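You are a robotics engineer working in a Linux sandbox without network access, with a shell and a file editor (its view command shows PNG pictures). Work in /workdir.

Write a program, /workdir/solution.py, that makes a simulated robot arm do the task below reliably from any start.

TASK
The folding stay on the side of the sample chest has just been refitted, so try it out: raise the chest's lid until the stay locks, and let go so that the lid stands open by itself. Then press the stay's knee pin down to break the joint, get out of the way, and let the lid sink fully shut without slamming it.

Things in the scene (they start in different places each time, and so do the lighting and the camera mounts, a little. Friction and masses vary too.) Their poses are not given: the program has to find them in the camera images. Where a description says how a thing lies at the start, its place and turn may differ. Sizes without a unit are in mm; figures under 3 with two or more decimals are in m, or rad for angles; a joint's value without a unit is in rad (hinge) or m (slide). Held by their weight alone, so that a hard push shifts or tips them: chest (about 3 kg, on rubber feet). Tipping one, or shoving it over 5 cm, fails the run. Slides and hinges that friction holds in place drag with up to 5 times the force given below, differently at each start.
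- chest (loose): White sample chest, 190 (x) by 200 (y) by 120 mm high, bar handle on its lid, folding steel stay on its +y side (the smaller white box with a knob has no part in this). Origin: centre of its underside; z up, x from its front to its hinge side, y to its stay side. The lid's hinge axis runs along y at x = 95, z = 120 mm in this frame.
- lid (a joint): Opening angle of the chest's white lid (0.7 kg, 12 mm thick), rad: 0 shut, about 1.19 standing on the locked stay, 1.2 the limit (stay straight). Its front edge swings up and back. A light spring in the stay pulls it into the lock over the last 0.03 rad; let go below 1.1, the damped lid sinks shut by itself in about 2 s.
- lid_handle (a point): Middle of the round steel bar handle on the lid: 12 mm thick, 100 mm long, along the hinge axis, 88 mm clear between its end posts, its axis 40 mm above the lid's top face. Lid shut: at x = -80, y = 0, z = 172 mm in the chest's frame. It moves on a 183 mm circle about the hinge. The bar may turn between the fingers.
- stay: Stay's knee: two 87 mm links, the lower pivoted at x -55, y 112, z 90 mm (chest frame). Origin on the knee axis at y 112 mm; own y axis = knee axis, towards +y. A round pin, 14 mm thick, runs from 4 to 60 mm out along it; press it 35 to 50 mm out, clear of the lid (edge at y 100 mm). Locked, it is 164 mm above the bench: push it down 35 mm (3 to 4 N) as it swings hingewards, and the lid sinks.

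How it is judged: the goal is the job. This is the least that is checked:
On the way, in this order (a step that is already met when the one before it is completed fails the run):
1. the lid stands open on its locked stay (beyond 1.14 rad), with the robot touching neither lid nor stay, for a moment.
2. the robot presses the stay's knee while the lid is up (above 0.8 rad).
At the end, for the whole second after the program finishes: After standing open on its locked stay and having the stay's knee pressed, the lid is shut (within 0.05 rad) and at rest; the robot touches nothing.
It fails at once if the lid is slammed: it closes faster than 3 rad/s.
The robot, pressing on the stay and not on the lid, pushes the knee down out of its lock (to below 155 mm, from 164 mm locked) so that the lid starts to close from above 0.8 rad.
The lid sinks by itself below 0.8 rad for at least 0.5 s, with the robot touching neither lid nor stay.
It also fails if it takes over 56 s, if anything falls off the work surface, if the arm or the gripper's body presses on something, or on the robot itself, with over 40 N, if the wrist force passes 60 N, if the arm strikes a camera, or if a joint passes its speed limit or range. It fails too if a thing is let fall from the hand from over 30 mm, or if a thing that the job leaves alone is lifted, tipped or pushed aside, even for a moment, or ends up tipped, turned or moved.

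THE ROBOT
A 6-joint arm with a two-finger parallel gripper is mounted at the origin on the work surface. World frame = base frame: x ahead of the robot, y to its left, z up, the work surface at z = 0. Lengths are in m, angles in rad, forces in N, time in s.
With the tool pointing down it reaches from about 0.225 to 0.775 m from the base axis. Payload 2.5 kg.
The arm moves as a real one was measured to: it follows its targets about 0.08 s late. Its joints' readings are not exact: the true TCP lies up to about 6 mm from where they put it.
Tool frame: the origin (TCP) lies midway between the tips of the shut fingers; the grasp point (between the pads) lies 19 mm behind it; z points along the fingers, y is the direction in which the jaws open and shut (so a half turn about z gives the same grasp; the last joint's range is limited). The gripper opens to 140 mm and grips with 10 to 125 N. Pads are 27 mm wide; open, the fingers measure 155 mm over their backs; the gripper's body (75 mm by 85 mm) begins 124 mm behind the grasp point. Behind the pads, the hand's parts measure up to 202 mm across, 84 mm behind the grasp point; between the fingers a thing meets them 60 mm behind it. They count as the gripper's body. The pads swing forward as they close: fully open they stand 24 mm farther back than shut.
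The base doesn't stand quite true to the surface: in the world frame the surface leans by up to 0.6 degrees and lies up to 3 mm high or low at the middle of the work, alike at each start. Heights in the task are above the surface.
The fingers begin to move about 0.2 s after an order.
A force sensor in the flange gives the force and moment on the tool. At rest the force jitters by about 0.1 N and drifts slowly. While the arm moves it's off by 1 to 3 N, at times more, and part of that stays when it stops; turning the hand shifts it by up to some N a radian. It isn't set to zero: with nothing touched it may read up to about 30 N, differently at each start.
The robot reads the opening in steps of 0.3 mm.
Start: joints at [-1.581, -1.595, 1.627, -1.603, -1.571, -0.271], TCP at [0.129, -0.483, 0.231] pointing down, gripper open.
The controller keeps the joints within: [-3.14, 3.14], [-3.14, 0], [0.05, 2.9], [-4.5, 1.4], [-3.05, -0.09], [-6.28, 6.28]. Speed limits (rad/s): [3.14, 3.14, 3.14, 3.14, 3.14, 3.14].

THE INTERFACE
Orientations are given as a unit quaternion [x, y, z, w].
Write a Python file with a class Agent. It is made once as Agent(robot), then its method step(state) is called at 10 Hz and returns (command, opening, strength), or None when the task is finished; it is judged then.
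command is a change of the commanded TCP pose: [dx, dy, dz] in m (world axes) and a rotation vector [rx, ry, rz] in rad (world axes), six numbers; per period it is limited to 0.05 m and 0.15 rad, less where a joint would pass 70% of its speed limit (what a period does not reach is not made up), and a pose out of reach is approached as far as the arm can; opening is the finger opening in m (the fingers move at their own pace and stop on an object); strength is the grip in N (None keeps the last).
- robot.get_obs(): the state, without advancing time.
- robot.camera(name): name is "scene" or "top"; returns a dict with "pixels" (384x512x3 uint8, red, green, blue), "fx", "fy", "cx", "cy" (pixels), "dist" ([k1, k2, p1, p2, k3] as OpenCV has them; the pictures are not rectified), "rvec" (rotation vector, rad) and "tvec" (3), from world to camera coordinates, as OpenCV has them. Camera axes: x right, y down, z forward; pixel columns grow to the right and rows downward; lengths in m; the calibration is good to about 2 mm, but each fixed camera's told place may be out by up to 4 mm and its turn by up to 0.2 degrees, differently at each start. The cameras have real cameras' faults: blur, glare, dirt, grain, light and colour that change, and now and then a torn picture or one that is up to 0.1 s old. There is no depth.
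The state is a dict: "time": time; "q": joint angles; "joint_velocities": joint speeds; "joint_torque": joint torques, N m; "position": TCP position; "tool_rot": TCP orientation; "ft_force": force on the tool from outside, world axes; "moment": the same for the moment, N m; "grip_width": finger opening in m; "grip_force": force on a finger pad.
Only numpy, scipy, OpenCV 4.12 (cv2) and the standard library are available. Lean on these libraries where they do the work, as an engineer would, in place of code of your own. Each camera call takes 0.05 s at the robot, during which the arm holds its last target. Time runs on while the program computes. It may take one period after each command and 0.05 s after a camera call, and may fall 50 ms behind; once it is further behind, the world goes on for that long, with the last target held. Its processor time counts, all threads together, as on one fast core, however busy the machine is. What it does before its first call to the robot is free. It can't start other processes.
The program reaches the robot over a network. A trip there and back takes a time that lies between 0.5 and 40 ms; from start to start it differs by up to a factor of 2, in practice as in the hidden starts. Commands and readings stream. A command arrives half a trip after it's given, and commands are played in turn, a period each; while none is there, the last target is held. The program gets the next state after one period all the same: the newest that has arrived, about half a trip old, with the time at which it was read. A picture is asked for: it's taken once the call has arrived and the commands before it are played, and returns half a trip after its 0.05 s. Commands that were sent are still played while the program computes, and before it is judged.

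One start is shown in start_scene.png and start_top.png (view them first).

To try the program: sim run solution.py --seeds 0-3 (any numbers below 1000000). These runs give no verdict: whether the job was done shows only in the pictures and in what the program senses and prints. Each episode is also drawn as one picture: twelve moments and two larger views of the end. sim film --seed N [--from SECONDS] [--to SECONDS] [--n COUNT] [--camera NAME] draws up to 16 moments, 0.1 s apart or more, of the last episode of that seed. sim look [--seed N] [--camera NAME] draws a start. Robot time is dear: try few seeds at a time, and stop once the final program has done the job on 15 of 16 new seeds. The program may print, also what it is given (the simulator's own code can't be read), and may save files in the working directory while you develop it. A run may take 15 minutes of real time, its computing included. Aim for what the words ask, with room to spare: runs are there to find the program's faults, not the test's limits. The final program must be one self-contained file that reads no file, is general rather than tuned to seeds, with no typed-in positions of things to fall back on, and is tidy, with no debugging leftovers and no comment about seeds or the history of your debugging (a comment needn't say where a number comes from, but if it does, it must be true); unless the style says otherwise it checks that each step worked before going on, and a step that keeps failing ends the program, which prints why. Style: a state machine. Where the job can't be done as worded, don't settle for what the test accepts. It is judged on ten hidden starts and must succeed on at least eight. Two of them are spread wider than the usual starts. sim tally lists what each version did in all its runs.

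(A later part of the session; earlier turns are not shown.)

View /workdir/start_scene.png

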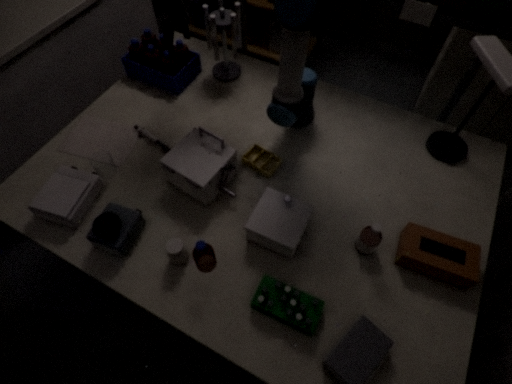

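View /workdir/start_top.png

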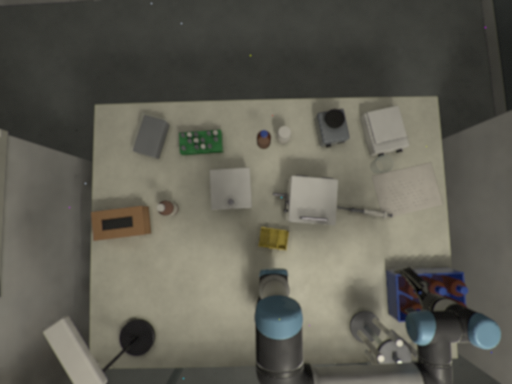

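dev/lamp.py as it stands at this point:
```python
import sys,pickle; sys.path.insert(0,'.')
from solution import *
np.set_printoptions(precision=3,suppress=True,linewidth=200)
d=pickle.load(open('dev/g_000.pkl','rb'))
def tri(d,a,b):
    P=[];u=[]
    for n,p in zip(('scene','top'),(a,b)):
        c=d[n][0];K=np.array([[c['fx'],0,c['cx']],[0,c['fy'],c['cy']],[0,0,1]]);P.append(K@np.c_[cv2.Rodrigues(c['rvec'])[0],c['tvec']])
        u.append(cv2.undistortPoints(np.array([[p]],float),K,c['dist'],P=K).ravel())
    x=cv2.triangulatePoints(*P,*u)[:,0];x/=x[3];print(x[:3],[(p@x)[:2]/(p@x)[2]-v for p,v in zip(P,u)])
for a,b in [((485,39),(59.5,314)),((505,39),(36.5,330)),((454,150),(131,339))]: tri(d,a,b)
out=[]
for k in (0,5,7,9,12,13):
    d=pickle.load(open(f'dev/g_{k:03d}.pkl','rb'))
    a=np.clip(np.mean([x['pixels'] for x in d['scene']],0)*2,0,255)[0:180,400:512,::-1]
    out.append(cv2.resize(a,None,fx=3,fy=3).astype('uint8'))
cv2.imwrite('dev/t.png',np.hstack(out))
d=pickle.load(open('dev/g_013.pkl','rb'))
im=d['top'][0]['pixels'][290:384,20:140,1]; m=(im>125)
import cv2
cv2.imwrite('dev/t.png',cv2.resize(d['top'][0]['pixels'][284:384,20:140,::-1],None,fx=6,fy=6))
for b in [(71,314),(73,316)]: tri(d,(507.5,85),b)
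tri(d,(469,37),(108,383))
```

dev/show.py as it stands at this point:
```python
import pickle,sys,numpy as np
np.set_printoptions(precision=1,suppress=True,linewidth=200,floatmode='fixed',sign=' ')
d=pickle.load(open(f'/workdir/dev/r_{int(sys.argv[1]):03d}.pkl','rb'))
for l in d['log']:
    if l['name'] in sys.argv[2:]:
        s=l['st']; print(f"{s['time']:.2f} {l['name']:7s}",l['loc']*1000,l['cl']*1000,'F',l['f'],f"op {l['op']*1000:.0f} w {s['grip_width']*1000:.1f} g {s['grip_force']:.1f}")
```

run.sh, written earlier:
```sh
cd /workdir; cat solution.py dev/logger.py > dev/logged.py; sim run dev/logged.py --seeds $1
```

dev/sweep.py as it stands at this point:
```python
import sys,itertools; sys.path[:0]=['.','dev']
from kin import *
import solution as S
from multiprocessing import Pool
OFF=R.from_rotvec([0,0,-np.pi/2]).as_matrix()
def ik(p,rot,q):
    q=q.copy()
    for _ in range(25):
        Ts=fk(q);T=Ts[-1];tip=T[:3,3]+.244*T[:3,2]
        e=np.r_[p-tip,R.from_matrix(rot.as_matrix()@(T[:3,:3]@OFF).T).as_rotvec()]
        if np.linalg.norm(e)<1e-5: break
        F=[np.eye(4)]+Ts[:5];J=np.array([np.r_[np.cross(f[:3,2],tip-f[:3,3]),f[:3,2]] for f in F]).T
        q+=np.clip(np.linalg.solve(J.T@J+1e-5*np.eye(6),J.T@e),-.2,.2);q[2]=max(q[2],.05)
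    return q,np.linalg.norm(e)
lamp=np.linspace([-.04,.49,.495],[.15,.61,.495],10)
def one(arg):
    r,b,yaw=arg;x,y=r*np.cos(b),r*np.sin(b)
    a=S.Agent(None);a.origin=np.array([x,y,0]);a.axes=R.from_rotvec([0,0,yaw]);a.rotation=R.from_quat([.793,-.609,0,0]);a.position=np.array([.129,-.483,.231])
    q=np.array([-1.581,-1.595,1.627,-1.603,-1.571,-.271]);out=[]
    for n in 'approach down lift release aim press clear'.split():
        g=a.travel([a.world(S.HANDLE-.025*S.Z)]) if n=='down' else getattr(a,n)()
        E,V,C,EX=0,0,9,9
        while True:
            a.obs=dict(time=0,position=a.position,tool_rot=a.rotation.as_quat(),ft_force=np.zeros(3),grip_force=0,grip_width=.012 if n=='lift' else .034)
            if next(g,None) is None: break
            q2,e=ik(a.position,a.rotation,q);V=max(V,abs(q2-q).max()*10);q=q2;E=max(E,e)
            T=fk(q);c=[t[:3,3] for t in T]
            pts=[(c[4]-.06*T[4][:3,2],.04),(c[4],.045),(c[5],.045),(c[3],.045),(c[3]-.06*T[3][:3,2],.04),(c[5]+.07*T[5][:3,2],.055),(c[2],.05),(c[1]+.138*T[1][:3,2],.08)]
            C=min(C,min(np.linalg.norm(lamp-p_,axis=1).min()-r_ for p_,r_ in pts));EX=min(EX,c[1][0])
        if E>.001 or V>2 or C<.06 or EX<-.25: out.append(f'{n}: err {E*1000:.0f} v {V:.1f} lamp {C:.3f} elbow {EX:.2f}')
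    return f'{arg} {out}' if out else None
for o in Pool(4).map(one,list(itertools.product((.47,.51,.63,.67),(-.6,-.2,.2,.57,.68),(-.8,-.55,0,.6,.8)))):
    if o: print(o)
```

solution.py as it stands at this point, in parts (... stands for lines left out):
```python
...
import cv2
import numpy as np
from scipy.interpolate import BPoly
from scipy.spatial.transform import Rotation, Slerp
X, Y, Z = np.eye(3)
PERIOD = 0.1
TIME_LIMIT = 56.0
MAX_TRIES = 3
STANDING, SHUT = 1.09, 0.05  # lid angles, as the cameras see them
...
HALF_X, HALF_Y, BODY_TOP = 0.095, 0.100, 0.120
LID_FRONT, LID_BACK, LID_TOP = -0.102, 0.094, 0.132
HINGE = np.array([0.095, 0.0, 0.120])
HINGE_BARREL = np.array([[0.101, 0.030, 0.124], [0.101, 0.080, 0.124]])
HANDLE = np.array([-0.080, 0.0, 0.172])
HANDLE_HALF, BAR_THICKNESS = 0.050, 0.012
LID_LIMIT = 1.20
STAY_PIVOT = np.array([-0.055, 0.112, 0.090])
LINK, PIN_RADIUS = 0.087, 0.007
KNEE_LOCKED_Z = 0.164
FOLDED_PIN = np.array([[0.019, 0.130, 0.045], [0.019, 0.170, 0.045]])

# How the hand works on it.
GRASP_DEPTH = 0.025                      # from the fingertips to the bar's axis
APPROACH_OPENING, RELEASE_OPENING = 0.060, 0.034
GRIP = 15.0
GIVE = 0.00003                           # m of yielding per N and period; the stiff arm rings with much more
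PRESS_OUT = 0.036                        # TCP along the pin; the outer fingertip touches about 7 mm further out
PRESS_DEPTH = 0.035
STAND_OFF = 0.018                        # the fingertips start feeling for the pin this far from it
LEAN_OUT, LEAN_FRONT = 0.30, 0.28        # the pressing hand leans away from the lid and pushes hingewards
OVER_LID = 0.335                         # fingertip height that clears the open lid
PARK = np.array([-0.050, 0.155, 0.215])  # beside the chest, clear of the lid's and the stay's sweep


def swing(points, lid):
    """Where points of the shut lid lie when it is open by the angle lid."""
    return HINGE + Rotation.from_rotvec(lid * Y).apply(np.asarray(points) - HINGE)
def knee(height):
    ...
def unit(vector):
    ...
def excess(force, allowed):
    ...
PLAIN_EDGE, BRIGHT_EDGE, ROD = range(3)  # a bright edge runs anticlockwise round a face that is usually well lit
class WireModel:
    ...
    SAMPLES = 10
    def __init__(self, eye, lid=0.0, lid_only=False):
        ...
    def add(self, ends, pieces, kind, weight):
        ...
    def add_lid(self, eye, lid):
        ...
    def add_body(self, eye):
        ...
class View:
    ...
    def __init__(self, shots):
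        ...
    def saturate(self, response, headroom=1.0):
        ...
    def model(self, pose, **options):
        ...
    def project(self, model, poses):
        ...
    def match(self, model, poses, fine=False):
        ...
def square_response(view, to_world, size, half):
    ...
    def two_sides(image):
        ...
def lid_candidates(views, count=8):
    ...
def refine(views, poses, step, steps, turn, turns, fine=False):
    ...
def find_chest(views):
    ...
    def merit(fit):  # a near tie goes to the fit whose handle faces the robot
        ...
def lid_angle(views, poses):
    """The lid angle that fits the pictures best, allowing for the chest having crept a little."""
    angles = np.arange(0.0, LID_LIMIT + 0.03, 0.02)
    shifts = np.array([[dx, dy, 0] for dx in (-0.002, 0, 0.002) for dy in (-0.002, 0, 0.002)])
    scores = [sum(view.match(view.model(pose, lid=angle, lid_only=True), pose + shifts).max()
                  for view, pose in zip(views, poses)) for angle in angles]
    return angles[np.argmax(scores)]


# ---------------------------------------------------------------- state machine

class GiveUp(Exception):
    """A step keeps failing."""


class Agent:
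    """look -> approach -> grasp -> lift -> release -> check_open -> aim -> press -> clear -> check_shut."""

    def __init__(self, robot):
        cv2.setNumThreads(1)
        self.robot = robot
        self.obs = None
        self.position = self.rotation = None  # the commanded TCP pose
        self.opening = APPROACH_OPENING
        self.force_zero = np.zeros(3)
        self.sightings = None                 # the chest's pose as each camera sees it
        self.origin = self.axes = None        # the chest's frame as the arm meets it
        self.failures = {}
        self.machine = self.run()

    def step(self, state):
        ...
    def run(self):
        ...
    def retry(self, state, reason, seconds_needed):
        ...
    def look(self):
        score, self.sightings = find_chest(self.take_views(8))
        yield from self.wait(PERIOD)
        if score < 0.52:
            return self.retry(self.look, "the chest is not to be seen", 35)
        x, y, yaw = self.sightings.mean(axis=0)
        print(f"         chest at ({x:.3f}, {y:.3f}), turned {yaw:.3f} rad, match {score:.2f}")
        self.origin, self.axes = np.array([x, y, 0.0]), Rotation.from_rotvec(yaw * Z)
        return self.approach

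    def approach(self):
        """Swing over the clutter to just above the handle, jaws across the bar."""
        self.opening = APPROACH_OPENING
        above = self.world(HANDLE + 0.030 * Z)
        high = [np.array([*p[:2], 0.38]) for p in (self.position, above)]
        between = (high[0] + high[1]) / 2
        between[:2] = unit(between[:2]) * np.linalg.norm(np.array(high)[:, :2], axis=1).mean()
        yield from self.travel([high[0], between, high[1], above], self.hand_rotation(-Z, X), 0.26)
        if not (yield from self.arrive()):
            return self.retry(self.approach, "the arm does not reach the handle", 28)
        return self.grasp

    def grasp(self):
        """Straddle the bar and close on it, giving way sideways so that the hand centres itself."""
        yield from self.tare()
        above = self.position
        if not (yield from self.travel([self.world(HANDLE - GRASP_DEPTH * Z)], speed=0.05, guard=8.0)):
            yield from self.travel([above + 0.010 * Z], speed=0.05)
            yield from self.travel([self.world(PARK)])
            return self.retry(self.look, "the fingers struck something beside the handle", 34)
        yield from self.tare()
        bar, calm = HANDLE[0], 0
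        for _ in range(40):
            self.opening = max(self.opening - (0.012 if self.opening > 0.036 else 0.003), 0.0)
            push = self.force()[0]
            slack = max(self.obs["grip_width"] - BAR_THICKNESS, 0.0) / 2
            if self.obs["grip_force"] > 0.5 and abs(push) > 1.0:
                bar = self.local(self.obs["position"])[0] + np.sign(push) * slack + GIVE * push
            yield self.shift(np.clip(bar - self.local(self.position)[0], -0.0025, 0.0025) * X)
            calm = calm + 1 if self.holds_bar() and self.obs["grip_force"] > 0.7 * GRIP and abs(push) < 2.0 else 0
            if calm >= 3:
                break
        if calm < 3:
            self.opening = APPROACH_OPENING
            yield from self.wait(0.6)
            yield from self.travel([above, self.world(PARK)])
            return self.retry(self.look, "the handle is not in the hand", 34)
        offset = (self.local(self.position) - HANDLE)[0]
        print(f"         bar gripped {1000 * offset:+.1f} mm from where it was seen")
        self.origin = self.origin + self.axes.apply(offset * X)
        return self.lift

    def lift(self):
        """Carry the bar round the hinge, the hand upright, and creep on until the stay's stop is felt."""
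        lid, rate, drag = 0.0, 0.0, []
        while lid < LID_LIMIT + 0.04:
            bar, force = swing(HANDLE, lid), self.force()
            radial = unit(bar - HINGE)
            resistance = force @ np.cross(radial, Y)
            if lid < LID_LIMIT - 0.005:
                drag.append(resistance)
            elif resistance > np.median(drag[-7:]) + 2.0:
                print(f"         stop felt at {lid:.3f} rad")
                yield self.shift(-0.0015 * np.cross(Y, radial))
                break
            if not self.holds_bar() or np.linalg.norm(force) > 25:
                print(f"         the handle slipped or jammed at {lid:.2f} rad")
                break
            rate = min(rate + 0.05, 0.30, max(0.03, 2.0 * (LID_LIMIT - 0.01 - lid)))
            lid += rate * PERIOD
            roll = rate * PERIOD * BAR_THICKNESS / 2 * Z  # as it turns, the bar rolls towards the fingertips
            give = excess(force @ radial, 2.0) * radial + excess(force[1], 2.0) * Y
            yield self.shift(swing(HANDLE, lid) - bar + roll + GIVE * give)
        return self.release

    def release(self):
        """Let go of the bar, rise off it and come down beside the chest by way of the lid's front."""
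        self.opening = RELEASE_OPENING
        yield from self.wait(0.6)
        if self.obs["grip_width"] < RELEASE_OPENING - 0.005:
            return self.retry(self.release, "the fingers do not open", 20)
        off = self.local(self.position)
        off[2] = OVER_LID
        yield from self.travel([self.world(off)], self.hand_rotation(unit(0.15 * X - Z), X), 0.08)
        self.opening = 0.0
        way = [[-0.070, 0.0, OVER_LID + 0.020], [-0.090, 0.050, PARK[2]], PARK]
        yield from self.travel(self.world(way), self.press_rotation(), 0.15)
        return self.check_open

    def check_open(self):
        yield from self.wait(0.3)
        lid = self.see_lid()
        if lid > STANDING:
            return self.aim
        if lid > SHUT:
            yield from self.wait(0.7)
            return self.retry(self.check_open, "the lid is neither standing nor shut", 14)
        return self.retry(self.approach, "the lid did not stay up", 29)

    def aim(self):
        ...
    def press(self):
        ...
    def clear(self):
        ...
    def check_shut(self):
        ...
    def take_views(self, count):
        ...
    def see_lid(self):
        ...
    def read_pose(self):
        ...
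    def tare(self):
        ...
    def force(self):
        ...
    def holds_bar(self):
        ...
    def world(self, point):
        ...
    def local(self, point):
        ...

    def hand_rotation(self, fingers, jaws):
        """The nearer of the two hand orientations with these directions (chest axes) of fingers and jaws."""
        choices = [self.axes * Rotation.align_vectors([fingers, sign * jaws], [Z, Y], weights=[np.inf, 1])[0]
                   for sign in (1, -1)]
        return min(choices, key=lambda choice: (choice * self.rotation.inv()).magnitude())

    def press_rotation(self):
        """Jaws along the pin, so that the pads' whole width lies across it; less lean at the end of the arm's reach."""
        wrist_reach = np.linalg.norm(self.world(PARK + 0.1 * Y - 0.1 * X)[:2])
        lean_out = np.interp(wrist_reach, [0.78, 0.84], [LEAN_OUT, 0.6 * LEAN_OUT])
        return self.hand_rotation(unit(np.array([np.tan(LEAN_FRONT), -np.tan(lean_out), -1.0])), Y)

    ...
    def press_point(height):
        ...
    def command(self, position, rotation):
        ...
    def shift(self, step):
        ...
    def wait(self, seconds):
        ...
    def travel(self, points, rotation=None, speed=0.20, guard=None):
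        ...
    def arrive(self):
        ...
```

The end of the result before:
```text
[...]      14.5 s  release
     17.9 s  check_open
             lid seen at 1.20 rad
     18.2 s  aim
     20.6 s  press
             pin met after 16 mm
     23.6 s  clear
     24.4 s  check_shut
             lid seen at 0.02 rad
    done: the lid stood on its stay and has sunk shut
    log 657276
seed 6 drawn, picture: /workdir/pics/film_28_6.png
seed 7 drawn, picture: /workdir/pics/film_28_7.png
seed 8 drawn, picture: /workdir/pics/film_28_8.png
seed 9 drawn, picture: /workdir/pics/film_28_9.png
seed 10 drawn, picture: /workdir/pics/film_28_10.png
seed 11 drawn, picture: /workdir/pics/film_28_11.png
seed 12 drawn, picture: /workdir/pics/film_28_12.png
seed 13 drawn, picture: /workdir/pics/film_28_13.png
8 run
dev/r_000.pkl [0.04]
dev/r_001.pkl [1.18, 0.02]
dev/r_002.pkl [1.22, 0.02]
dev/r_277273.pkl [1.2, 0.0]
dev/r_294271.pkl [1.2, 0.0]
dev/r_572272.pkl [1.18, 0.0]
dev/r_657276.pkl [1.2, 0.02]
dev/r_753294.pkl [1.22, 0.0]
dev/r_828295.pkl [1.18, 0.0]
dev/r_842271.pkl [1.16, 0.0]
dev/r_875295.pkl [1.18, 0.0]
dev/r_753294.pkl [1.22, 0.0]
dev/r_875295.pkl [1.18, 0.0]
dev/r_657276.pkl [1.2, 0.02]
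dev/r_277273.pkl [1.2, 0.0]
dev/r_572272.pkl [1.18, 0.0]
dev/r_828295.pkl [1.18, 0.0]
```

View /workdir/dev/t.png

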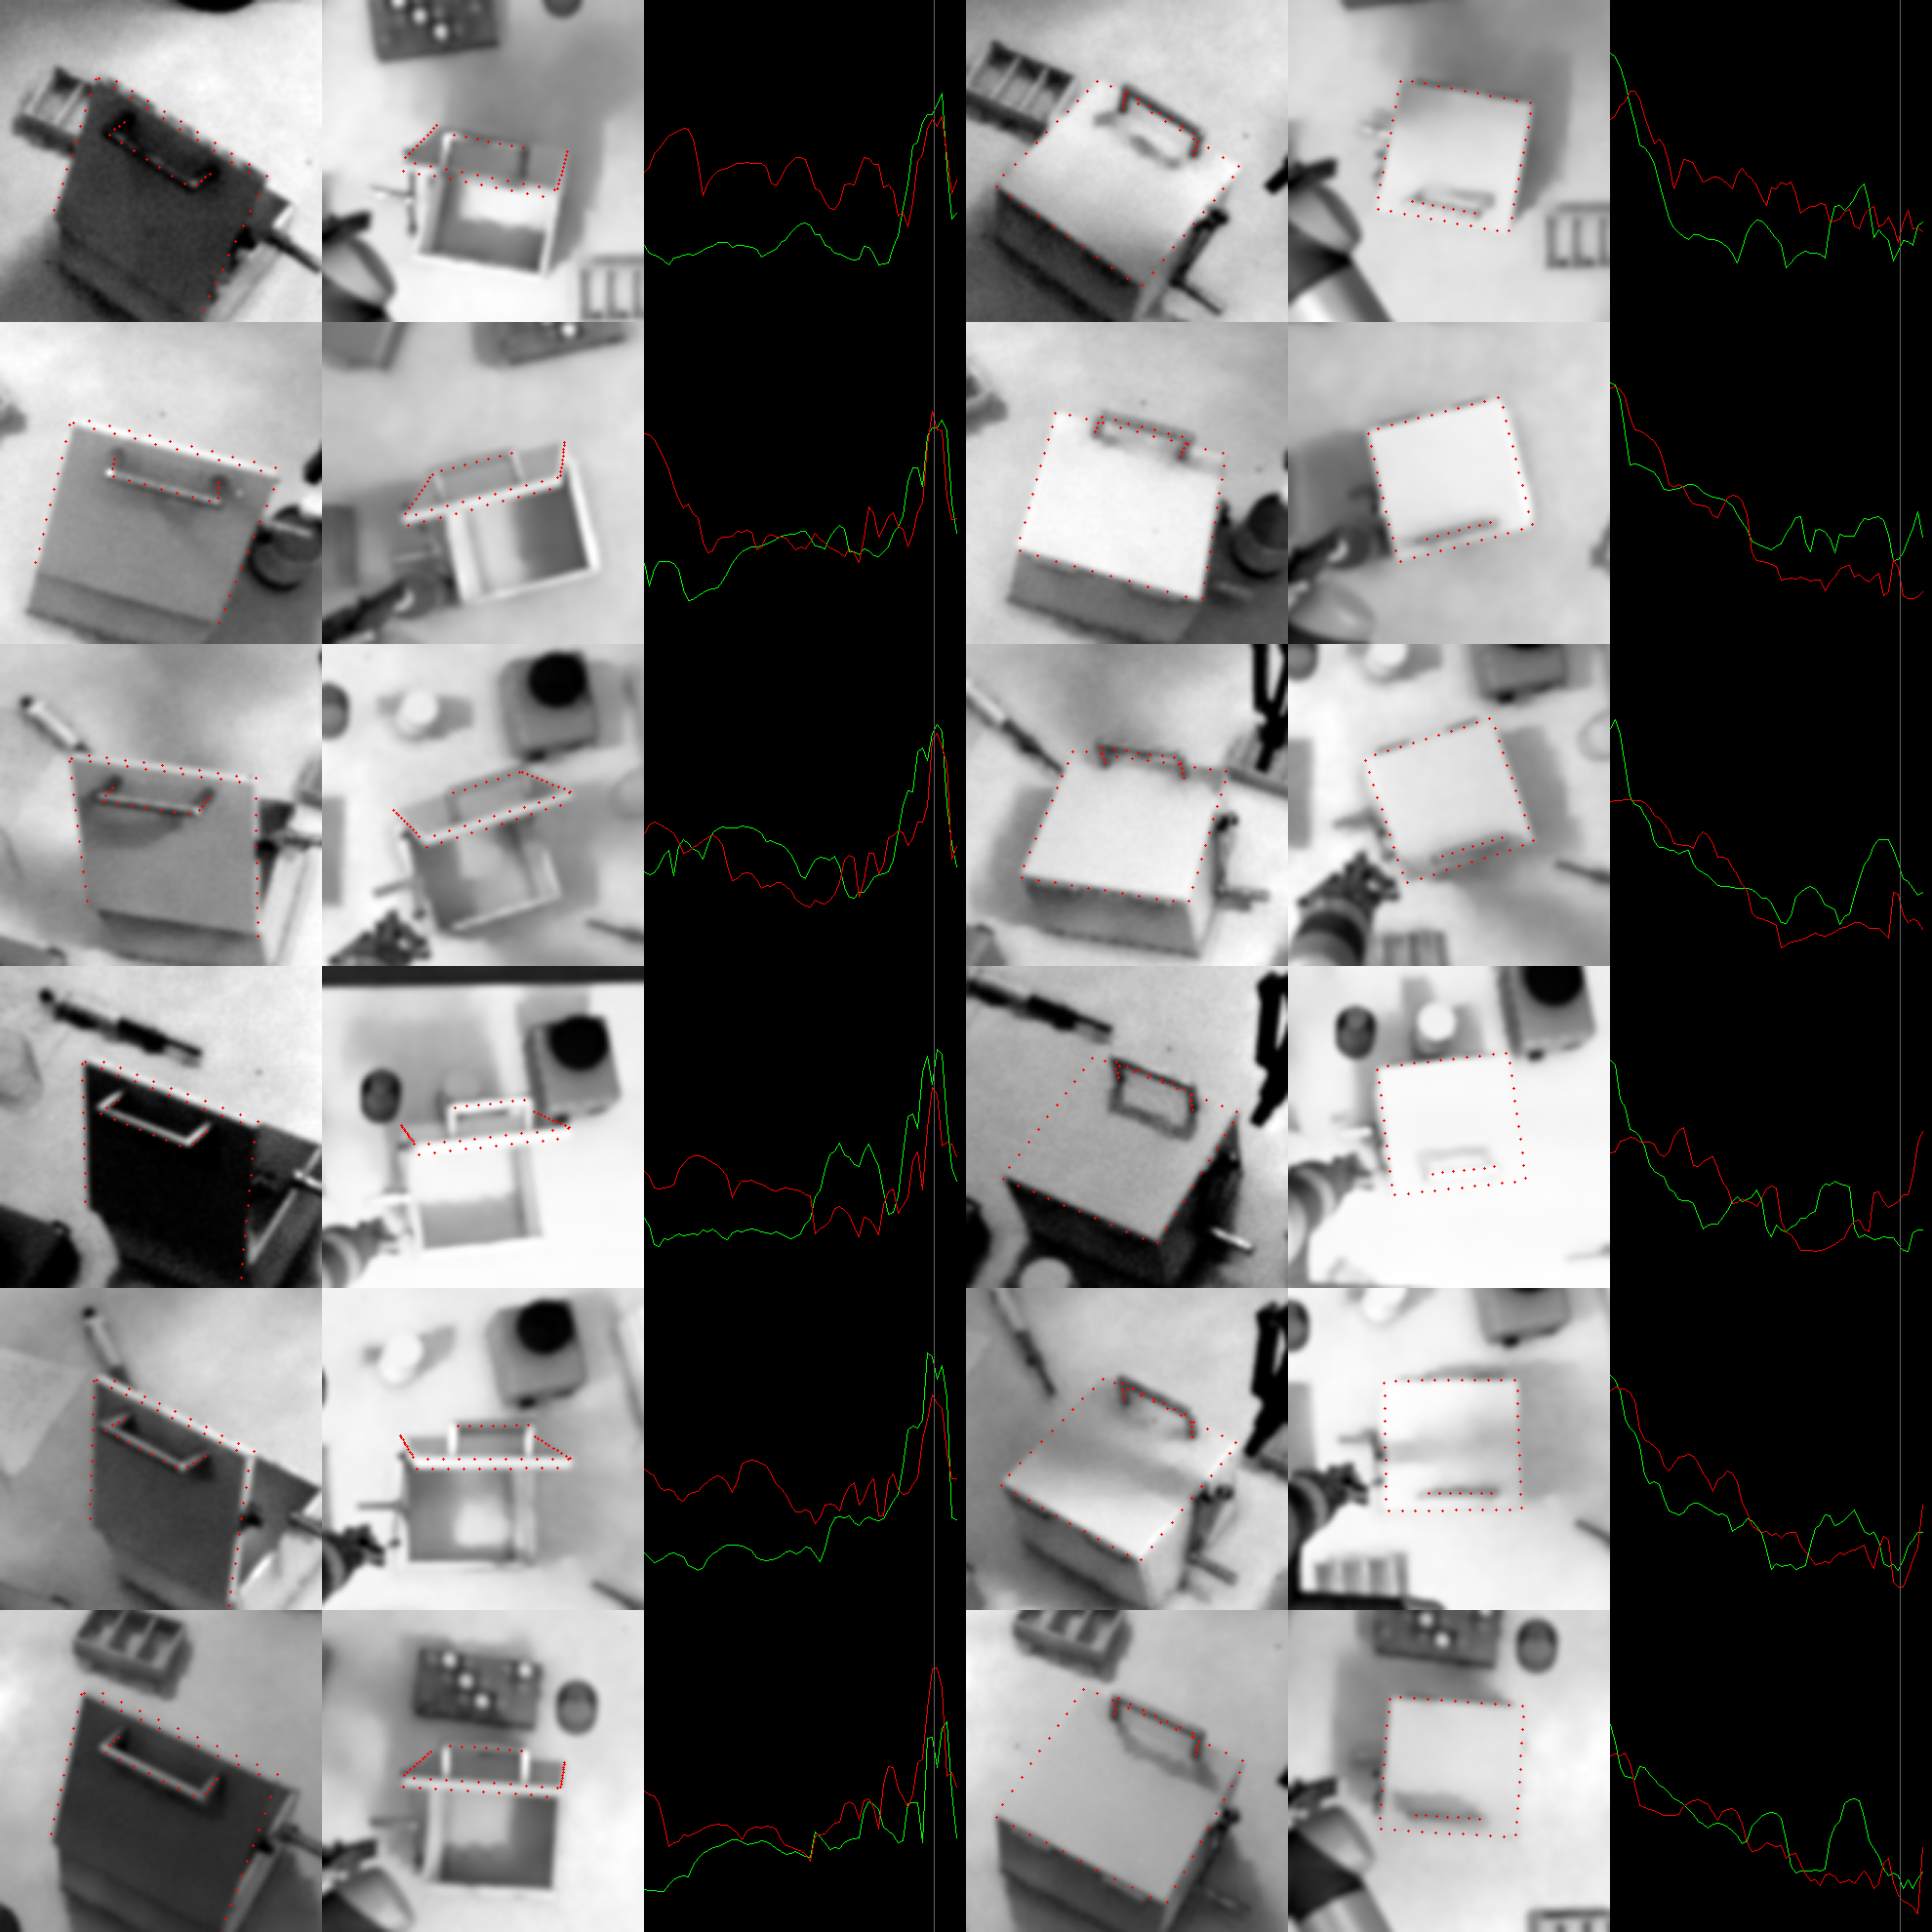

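```bash
cd /workdir; cat >> dev/lamp.py <<'E'
d=pickle.load(open('dev/g_000.pkl','rb')); tri(d,(389.5,228.5),(152.7,211.5))
E
python3 dev/lamp.py | tail -1; cat solution.py > dev/probe.py; cat >> dev/probe.py <<'E'

_B=Agent
class Agent(_B):
    def grasp(s):
        s.opening=0
        yield from s.travel(s.world([[0,0.1,0.26],[0.07,0.125,0.2],[0.07,0.125,0.115]]),s.press_rotation())
        yield from s.arrive(); yield from s.tare()
        for _ in range(40):
            yield s.shift(-0.001*Y)
            if s.force()[1]>2.5: break
        print('wall y err mm',round(1000*(s.local(s.obs['position'])[1]-0.1072),1),s.force().round(1))
        yield from s.travel([s.position+s.axes.apply(0.01*Y)])
E
sim run dev/probe.py --seeds 1-4 | grep -E "seed .: |chest|wall"
```

```bash
cd /workdir; sim film --seed 12 --from 22 --to 27 --n 9; python3 dev/show.py 842271 grasp lift | awk 'NR>26 && NR<50'; python3 dev/show.py 277273 grasp lift | awk 'NR>26 && NR<42'
```

View /workdir/pics/film_28_12.png

```text
[0.452 0.492 0.159] [array([-0.624,  0.04 ]), array([-0.723,  0.259])]
seed 1: ran (12.57 s, 1.06 s of it while the program computed)
             chest at (0.580, -0.251), turned 0.228 rad, match 0.81
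    wall y err mm -9.6 [-2.4  7.5  3.7]
seed 2: ran (13.65 s, 1.01 s of it while the program computed)
             chest at (0.557, 0.153), turned -0.232 rad, match 0.74
    wall y err mm -2.8 [1.2 5.3 0.4]
seed 3: ran (13.58 s, 1.04 s of it while the program computed)
             chest at (0.522, 0.309), turned 0.580 rad, match 0.67
    wall y err mm 1.0 [-0.3  3.1  0.2]
seed 4: ran (12.89 s, 0.99 s of it while the program computed)
             chest at (0.510, 0.122), turned -0.491 rad, match 0.68
    wall y err mm 4.1 [-0.1  4.1 -0.2]
```

```text
picture: /workdir/pics/part_1_12.png
7.59 grasp   [-80.0   0.0 147.0] [-80.0   0.0 147.0] F [ 0.1 -0.2  0.2] op 15 w 24.7 g 0.0
7.69 grasp   [-80.0   0.0 147.0] [-80.0   0.0 147.0] F [-0.1  0.1 -0.0] op 12 w 21.1 g 0.0
7.79 grasp   [-80.0   0.0 147.0] [-80.0   0.0 147.0] F [ 0.6 -0.1  0.1] op 9 w 18.1 g 0.1
7.89 grasp   [-79.4   0.0 147.2] [-77.5   0.0 147.0] F [ 6.8  0.0 -3.5] op 6 w 15.3 g 3.8
7.99 grasp   [-79.3   0.0 147.1] [-79.1   0.0 147.0] F [ 1.4  0.2  1.1] op 3 w 12.2 g 3.7
8.09 grasp   [-78.8   0.0 147.0] [-79.2   0.0 147.0] F [-12.4  -0.3  11.1] op 0 w 11.4 g 15.4
8.19 grasp   [-79.1  -0.0 147.1] [-79.2   0.0 147.0] F [-2.9 -1.3  3.4] op 0 w 11.4 g 14.6
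8.29 grasp   [-79.1  -0.0 147.1] [-79.2   0.0 147.0] F [-1.3 -1.2  2.1] op 0 w 11.4 g 14.6
8.39 grasp   [-79.1  -0.0 147.1] [-79.2   0.0 147.0] F [-1.2 -1.0  2.2] op 0 w 11.4 g 14.6
8.49 grasp   [-79.1  -0.0 147.1] [-79.2   0.0 147.0] F [-1.2 -1.0  2.5] op 0 w 11.4 g 14.6
8.59 lift    [-80.0  -0.0 147.1] [-79.7   0.0 147.9] F [-1.5 -1.0  2.7] op 0 w 11.4 g 14.6
8.69 lift    [-80.0  -0.0 147.2] [-79.2   0.0 149.7] F [-1.0 -1.0  0.4] op 0 w 11.4 g 14.5
8.79 lift    [-79.9   0.0 147.6] [-78.4   0.0 152.4] F [ 0.4 -0.8 -4.7] op 0 w 11.4 g 14.5
8.89 lift    [-79.5   0.1 149.3] [-77.2   0.0 156.0] F [ 0.2 -1.2 -5.0] op 0 w 11.4 g 14.5
8.99 lift    [-78.7   0.1 151.8] [-75.6   0.0 160.4] F [ 1.0  0.4 -5.9] op 0 w 11.4 g 14.5
9.09 lift    [-77.5   0.1 155.3] [-73.5   0.0 165.7] F [ 1.1 -0.2 -6.6] op 0 w 11.4 g 14.5
9.19 lift    [-76.0   0.1 159.6] [-71.3   0.0 170.9] F [ 0.8 -0.8 -6.9] op 0 w 11.4 g 14.5
9.29 lift    [-74.1   0.2 164.7] [-69.0   0.0 176.0] F [ 0.7 -0.1 -6.1] op 0 w 11.4 g 14.5
9.39 lift    [-71.9   0.2 169.8] [-66.4  -0.0 181.0] F [ 0.4  0.0 -6.9] op 0 w 11.4 g 14.5
9.49 lift    [-69.6   0.2 174.9] [-63.8  -0.0 186.0] F [-1.3  1.1 -6.5] op 0 w 11.4 g 14.5
9.59 lift    [-67.2   0.3 180.0] [-61.1  -0.0 190.9] F [-1.3  1.5 -6.0] op 0 w 11.4 g 14.5
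9.69 lift    [-64.6   0.3 185.0] [-58.2   0.0 195.7] F [-2.3  0.8 -6.2] op 0 w 11.4 g 14.5
9.79 lift    [-61.8   0.4 189.9] [-55.1   0.0 200.5] F [-2.1  1.6 -5.2] op 0 w 11.4 g 14.6
7.85 grasp   [-80.0   0.0 147.0] [-80.0  -0.0 147.0] F [ 0.0 -0.2 -0.4] op 18 w 36.7 g 0.0
7.95 grasp   [-80.0   0.0 147.0] [-80.0  -0.0 147.0] F [ 0.1 -0.4 -0.3] op 15 w 24.7 g 0.0
8.05 grasp   [-79.3   0.0 147.1] [-77.5   0.0 147.0] F [ 8.4 -1.4 -4.0] op 12 w 21.1 g 4.3
8.15 grasp   [-79.1   0.1 147.1] [-75.9   0.0 147.0] F [ 5.1 -1.0 -0.9] op 9 w 18.1 g 2.5
8.25 grasp   [-77.3   0.1 147.1] [-75.8   0.0 147.0] F [ 1.3 -1.2 -0.7] op 6 w 15.0 g 0.8
8.35 grasp   [-75.8   0.0 147.1] [-75.8  -0.0 147.0] F [ 1.8 -1.1 -1.2] op 3 w 12.0 g 1.4
8.45 grasp   [-75.8   0.0 147.1] [-75.8  -0.0 147.0] F [-1.2 -0.7  1.3] op 0 w 11.1 g 14.9
8.55 grasp   [-75.8   0.1 147.1] [-75.8  -0.0 147.0] F [-0.8 -0.6  0.9] op 0 w 11.1 g 14.9
8.65 lift    [-80.0   0.0 147.1] [-79.7  -0.0 147.9] F [-0.7 -0.8  0.4] op 0 w 11.1 g 14.9
8.75 lift    [-80.0   0.1 147.1] [-79.2  -0.0 149.7] F [-0.2 -1.1 -2.0] op 0 w 11.1 g 14.7
8.85 lift    [-79.9   0.1 147.6] [-78.4  -0.0 152.4] F [ 0.6 -2.1 -5.7] op 0 w 11.1 g 14.5
8.95 lift    [-79.4   0.1 149.2] [-77.2  -0.0 156.0] F [ 0.6 -2.3 -6.3] op 0 w 11.1 g 14.5
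9.05 lift    [-78.6   0.1 151.7] [-75.6  -0.0 160.4] F [ 0.9 -2.2 -6.6] op 0 w 11.1 g 14.5
9.15 lift    [-77.5   0.1 155.2] [-73.5  -0.0 165.6] F [ 1.2 -2.5 -7.3] op 0 w 11.1 g 14.5
9.25 lift    [-76.0   0.2 159.5] [-71.3  -0.0 170.8] F [ 0.1 -2.1 -8.1] op 0 w 11.1 g 14.5
```

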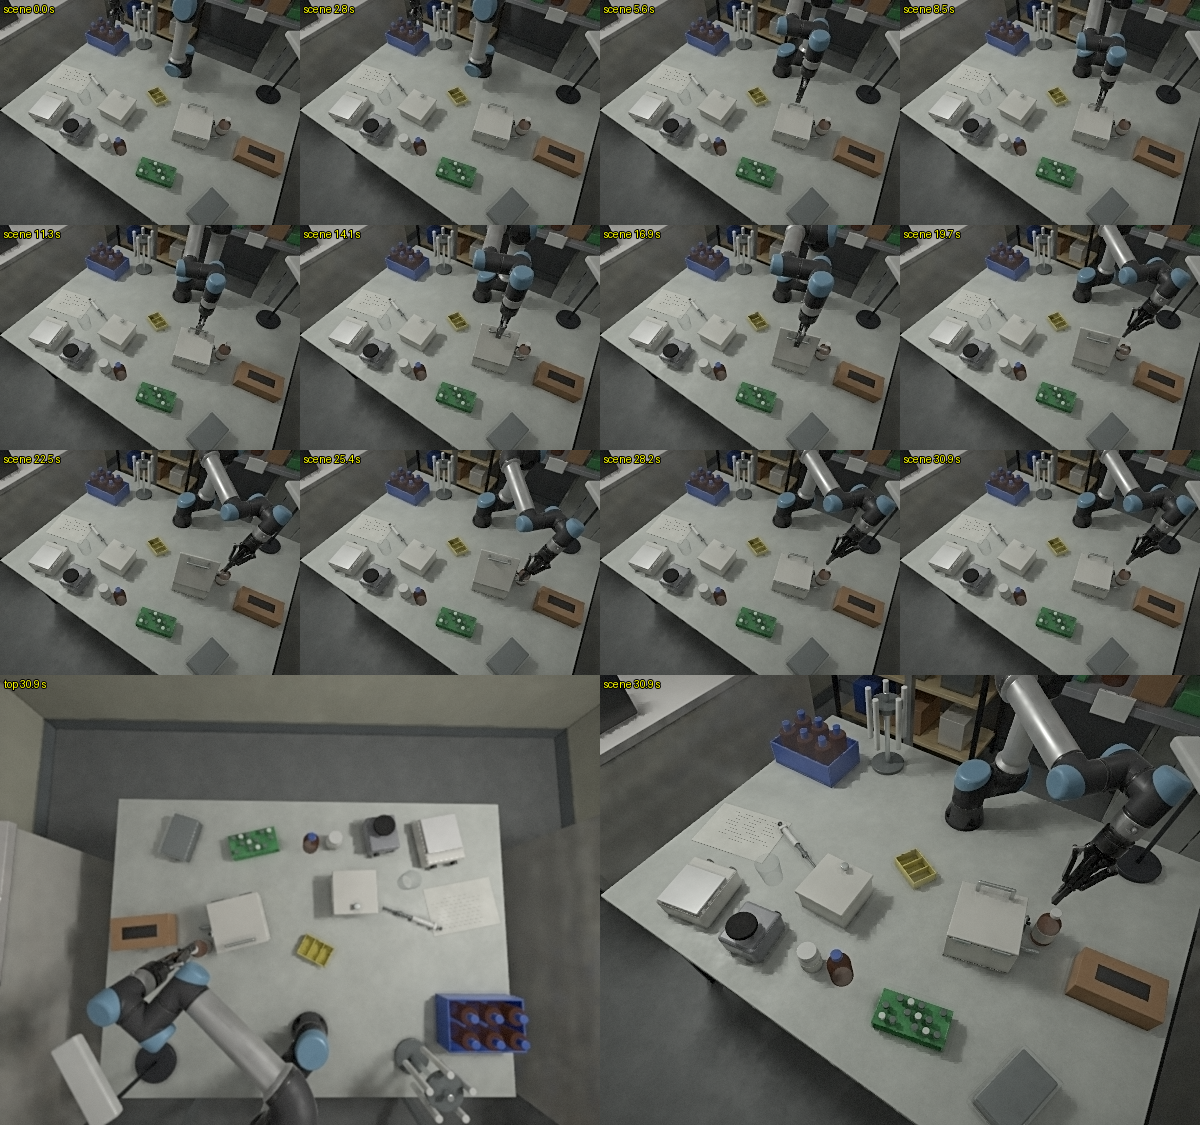

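```bash
cd /workdir; python3 - <<'E'
s=open('solution.py').read()
def rep(a,b):
    global s
    assert a in s,a
    s=s.replace(a,b)
a=s.index("    def approach(self)"); b=s.index("    def lift(self)")
s=s[:a]+'''    def approach(self):
        """Swing over the clutter to above the end of the handle, the hand held as it will be at the pin."""
        self.opening = 0.0
        above = self.world(POST_TOUCH + STAND_OFF * Y + 0.045 * Z)
        high = [np.array([*p[:2], TRANSIT_HEIGHT]) for p in (self.position, above)]
        between = (high[0] + high[1]) / 2
        between[:2] = unit(between[:2]) * np.linalg.norm(np.array(high)[:, :2], axis=1).mean()
        yield from self.travel([high[0], between, high[1], above], self.press_rotation(), 0.26)
        if not (yield from self.arrive()):
            return self.retry(self.approach, "the arm does not reach the handle", 32)
        return self.feel_post

    def feel_post(self):
        """Touch the handle's end post: sight alone is too coarse to place the fingers along the pin."""
        above, offset = self.position, None
        yield from self.tare()
        if (yield from self.travel([above - 0.045 * Z], speed=0.05, guard=8.0)):
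            yield from self.tare()
            for _ in np.arange(0.0, 2 * STAND_OFF, 0.0009):
                yield self.shift(-0.0009 * Y)
                if self.force()[1] > 2.5:
                    offset = (self.local(self.obs["position"]) - POST_TOUCH)[1]
                    yield self.shift(0.005 * Y)
                    break
        yield from self.travel([above], speed=0.08)
        if offset is None or abs(offset) > 0.8 * STAND_OFF:
            yield from self.travel([self.world(PARK)])
            return self.retry(self.look, "the handle's post is not where it was seen", 35)
        print(f"         post felt {1000 * offset:+.1f} mm from where it was seen")
        self.origin = self.world(offset * Y)
        return self.hover

    def hover(self):
        """Stand the open hand upright over the bar, jaws across it."""
        self.opening = APPROACH_OPENING
        above = self.world(HANDLE + 0.030 * Z)
        yield from self.travel([self.position + 0.030 * Z, above + 0.030 * Z, above], self.hand_rotation(-Z, -X))
        if not (yield from self.arrive()):
            return self.retry(self.hover, "the arm does not reach the handle", 26)
        return self.grasp

    def grasp(self):
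        """Straddle the bar and close on it, moving towards the finger that touches first until both do."""
        above, bar, calm = self.position, HANDLE[0], 0
        yield from self.tare()
        if (yield from self.travel([self.world(HANDLE - GRASP_DEPTH * Z)], speed=0.05, guard=8.0)):
            yield from self.tare()
            for _ in range(30):
                self.opening = max(self.opening - (0.012 if self.opening > 0.040 else 0.003), 0.0)
                push = self.force()[0]
                slack = max(self.obs["grip_width"] - 0.003 - BAR_THICKNESS, 0.0) / 2
                if self.obs["grip_force"] > 0.5 and abs(push) > 1.0:
                    bar = self.local(self.obs["position"])[0] + np.sign(push) * slack + GIVE * push
                yield self.shift(np.clip(bar - self.local(self.position)[0], -0.0025, 0.0025) * X)
                gripped = self.holds_bar() and self.obs["grip_force"] > 0.7 * GRIP
                calm = calm + 1 if gripped and abs(push) < 2.5 else 0
                if calm == 3:
                    offset = (self.local(self.position) - HANDLE)[0]
                    print(f"         bar gripped {1000 * offset:+.1f} mm from where it was seen")
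                    self.origin = self.world(offset * X)
                    return self.lift
        self.opening = APPROACH_OPENING
        yield from self.wait(0.6)
        yield from self.travel([above], speed=0.08)
        return self.retry(self.hover, "the handle is not in the hand", 27)

'''+s[b:]
rep("self.hand_rotation(unit(0.15 * X - Z), X)","self.hand_rotation(unit(0.15 * X - Z), -X)")
rep("-1.0])), Y)","-1.0])), -Y)")
a=s.index('        """The nearer of the two hand'); b=s.index("    def press_rotation")
s=s[:a]+'''        """The hand's orientation for these directions of fingers and jaws, given in the chest's axes."""
        return self.axes * Rotation.align_vectors([fingers, jaws], [Z, Y], weights=[np.inf, 1])[0]

'''+s[b:]
rep('self.retry(self.approach, "the lid did not stay up", 29)','self.retry(self.hover, "the lid did not stay up", 27)')
rep("GRASP_DEPTH = 0.025 ","FINGER_THICKNESS = 0.0075\nPOST_TOUCH = HANDLE + (HANDLE_HALF + BAR_THICKNESS / 2 + FINGER_THICKNESS) * Y - 0.016 * Z  # TCP, fingers on the post\nGRASP_DEPTH = 0.025 ")
rep("# the fingertips start feeling for the pin this far from it","# the fingertips start feeling for a thing this far from it")
rep("OVER_LID = 0.335 ","TRANSIT_HEIGHT = 0.380\nOVER_LID = 0.335 ")
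rep('''    """look -> approach -> grasp -> lift -> release -> check_open -> aim -> press -> clear -> check_shut."""
''','''    """look -> approach -> feel_post -> hover -> grasp -> lift -> release -> check_open
    -> aim -> press -> clear -> check_shut; a state whose check fails goes back through retry."""
''')
rep("self.opening = APPROACH_OPENING\n        self.force_zero","self.opening = 0.0\n        self.force_zero")
rep('"the chest is not to be seen", 35','"the chest is not to be seen", 36')
open('solution.py','w').write(s)
E
sed -i "s/'approach down lift/'approach hover down lift/" dev/sweep.py; OMP_NUM_THREADS=1 python3 dev/sweep.py | cut -c1-120; bash dev/run.sh 1-4
```

```text
(0.47, -0.2, 0.6) ['release: err 0 v 1.3 lamp 0.152 elbow -0.28', 'aim: err 0 v 0.4 lamp 0.195 elbow -0.28', 'press: err
(0.47, -0.2, 0.8) ['aim: err 0 v 0.5 lamp 0.091 elbow -0.25', 'press: err 0 v 0.2 lamp 0.145 elbow -0.25', 'clear: err 0
(0.47, 0.2, 0.6) ['approach: err 0 v 1.7 lamp 0.129 elbow -0.26', 'hover: err 0 v 0.9 lamp 0.261 elbow -0.26']
(0.47, 0.2, 0.8) ['approach: err 0 v 1.6 lamp 0.117 elbow -0.29', 'hover: err 0 v 1.1 lamp 0.260 elbow -0.29', 'release:
(0.47, 0.57, 0) ['approach: err 0 v 2.0 lamp 0.144 elbow -0.19']
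(0.47, 0.57, 0.6) ['approach: err 0 v 2.4 lamp 0.121 elbow -0.26']
(0.47, 0.57, 0.8) ['approach: err 0 v 2.4 lamp 0.111 elbow -0.28']
(0.47, 0.68, 0) ['approach: err 0 v 2.1 lamp 0.095 elbow -0.20', 'release: err 0 v 0.6 lamp 0.058 elbow -0.04', 'aim: er
(0.47, 0.68, 0.6) ['approach: err 0 v 2.5 lamp 0.120 elbow -0.26']
(0.47, 0.68, 0.8) ['approach: err 0 v 2.6 lamp 0.103 elbow -0.28']
(0.51, -0.2, 0.6) ['release: err 0 v 1.3 lamp 0.178 elbow -0.25', 'aim: err 0 v 0.3 lamp 0.205 elbow -0.25', 'clear: err
(0.51, 0.57, 0.6) ['approach: err 0 v 2.1 lamp 0.142 elbow -0.23']
(0.51, 0.57, 0.8) ['approach: err 0 v 2.1 lamp 0.131 elbow -0.25']
(0.51, 0.68, 0.6) ['approach: err 0 v 2.3 lamp 0.138 elbow -0.24']
(0.51, 0.68, 0.8) ['approach: err 0 v 2.3 lamp 0.126 elbow -0.26']
(0.63, 0.57, -0.8) ['release: err 305 v 1.6 lamp 0.201 elbow 0.14', 'aim: err 378 v 1.9 lamp 0.218 elbow 0.29', 'clear: 
(0.63, 0.68, -0.8) ['release: err 3173 v 17.9 lamp 0.176 elbow 0.13', 'aim: err 3161 v 2.0 lamp 0.612 elbow 0.20', 'pres
(0.67, 0.57, -0.8) ['release: err 3171 v 17.7 lamp 0.206 elbow 0.18', 'aim: err 3171 v 2.0 lamp 0.620 elbow 0.25', 'pres
(0.67, 0.57, -0.55) ['release: err 4 v 1.2 lamp 0.189 elbow 0.17', 'clear: err 4 v 0.8 lamp 0.203 elbow 0.28']
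(0.67, 0.68, -0.8) ['release: err 3170 v 17.8 lamp 0.181 elbow 0.17', 'aim: err 3170 v 2.0 lamp 0.623 elbow 0.22', 'pres
(0.67, 0.68, -0.55) ['release: err 3174 v 10.0 lamp 0.165 elbow 0.16', 'aim: err 3171 v 2.0 lamp 0.524 elbow 0.17', 'pre
seed 1: ran (37.5 s, 0.95 s of it while the program computed)
  peaks (forces smoothed over 0.04 s; joint_speed as a share of its limit): {'wrist_N': 8.95, 'joint_speed': 0.36}
  printed:
      0.0 s  look
             chest at (0.580, -0.251), turned 0.228 rad, match 0.81
      2.3 s  approach
      5.0 s  feel_post
             post felt -10.5 mm from where it was seen
     11.1 s  hover
     13.4 s  grasp
             bar gripped +1.3 mm from where it was seen
     17.2 s  lift
             stop felt at 1.207 rad
     23.1 s  release
     26.5 s  check_open
             lid seen at 1.22 rad
     26.8 s  aim
     29.1 s  press
             pin met after 16 mm
     32.1 s  clear
     32.9 s  check_shut
             lid seen at 0.02 rad
    done: the lid stood on its stay and has sunk shut
    log 521361
seed 2: ran (38.08 s, 0.88 s of it while the program computed)
  peaks (forces smoothed over 0.04 s; joint_speed as a share of its limit): {'wrist_N': 11.08, 'joint_speed': 0.48}
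  printed:
      0.0 s  look
             chest at (0.557, 0.153), turned -0.232 rad, match 0.74
      2.1 s  approach
      7.0 s  feel_post
             post felt -2.3 mm from where it was seen
     12.0 s  hover
     14.3 s  grasp
             bar gripped +1.2 mm from where it was seen
     18.1 s  lift
             stop felt at 1.204 rad
     23.9 s  release
     27.3 s  check_open
             lid seen at 1.20 rad
     27.6 s  aim
     29.7 s  press
             pin met after 18 mm
     32.8 s  clear
     33.6 s  check_shut
             lid seen at 0.00 rad
    done: the lid stood on its stay and has sunk shut
    log 541367
seed 3: ran (43.05 s, 1.07 s of it while the program computed)
  peaks (forces smoothed over 0.04 s; joint_speed as a share of its limit): {'wrist_N': 11.51, 'joint_speed': 0.55}
  printed:
      0.0 s  look
             chest at (0.522, 0.309), turned 0.580 rad, match 0.67
      2.3 s  approach
      7.4 s  feel_post
             post felt +1.2 mm from where it was seen
     12.0 s  hover
     14.3 s  grasp
             bar gripped +0.9 mm from where it was seen
     18.0 s  lift
             stop felt at 1.204 rad
     23.8 s  release
     27.2 s  check_open
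             lid seen at 1.22 rad
     27.5 s  aim
     29.6 s  press
             pin met after 16 mm
     32.6 s  clear
     33.4 s  check_shut
             lid seen at 0.06 rad
             lid seen at 0.06 rad
             lid seen at 0.06 rad
             lid seen at 0.06 rad
    giving up: the lid hangs at 0.06 rad
    log 90405
seed 4: ran (37.24 s, 0.79 s of it while the program computed)
  peaks (forces smoothed over 0.04 s; joint_speed as a share of its limit): {'wrist_N': 10.57, 'joint_speed': 0.49}
  printed:
      0.0 s  look
             chest at (0.510, 0.122), turned -0.491 rad, match 0.68
      2.2 s  approach
      7.0 s  feel_post
             post felt +5.7 mm from where it was seen
     11.1 s  hover
     13.4 s  grasp
             bar gripped +5.5 mm from where it was seen
     17.2 s  lift
             stop felt at 1.207 rad
     23.1 s  release
     26.5 s  check_open
             lid seen at 1.22 rad
     26.8 s  aim
     28.9 s  press
             pin met after 18 mm
     32.0 s  clear
     32.8 s  check_shut
             lid seen at 0.00 rad
    done: the lid stood on its stay and has sunk shut
    log 225359
seed 1 drawn, picture: /workdir/pics/film_36_1.png
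seed 2 drawn, picture: /workdir/pics/film_36_2.png
seed 3 drawn, picture: /workdir/pics/film_36_3.png
seed 4 drawn, picture: /workdir/pics/film_36_4.png
4 run
```

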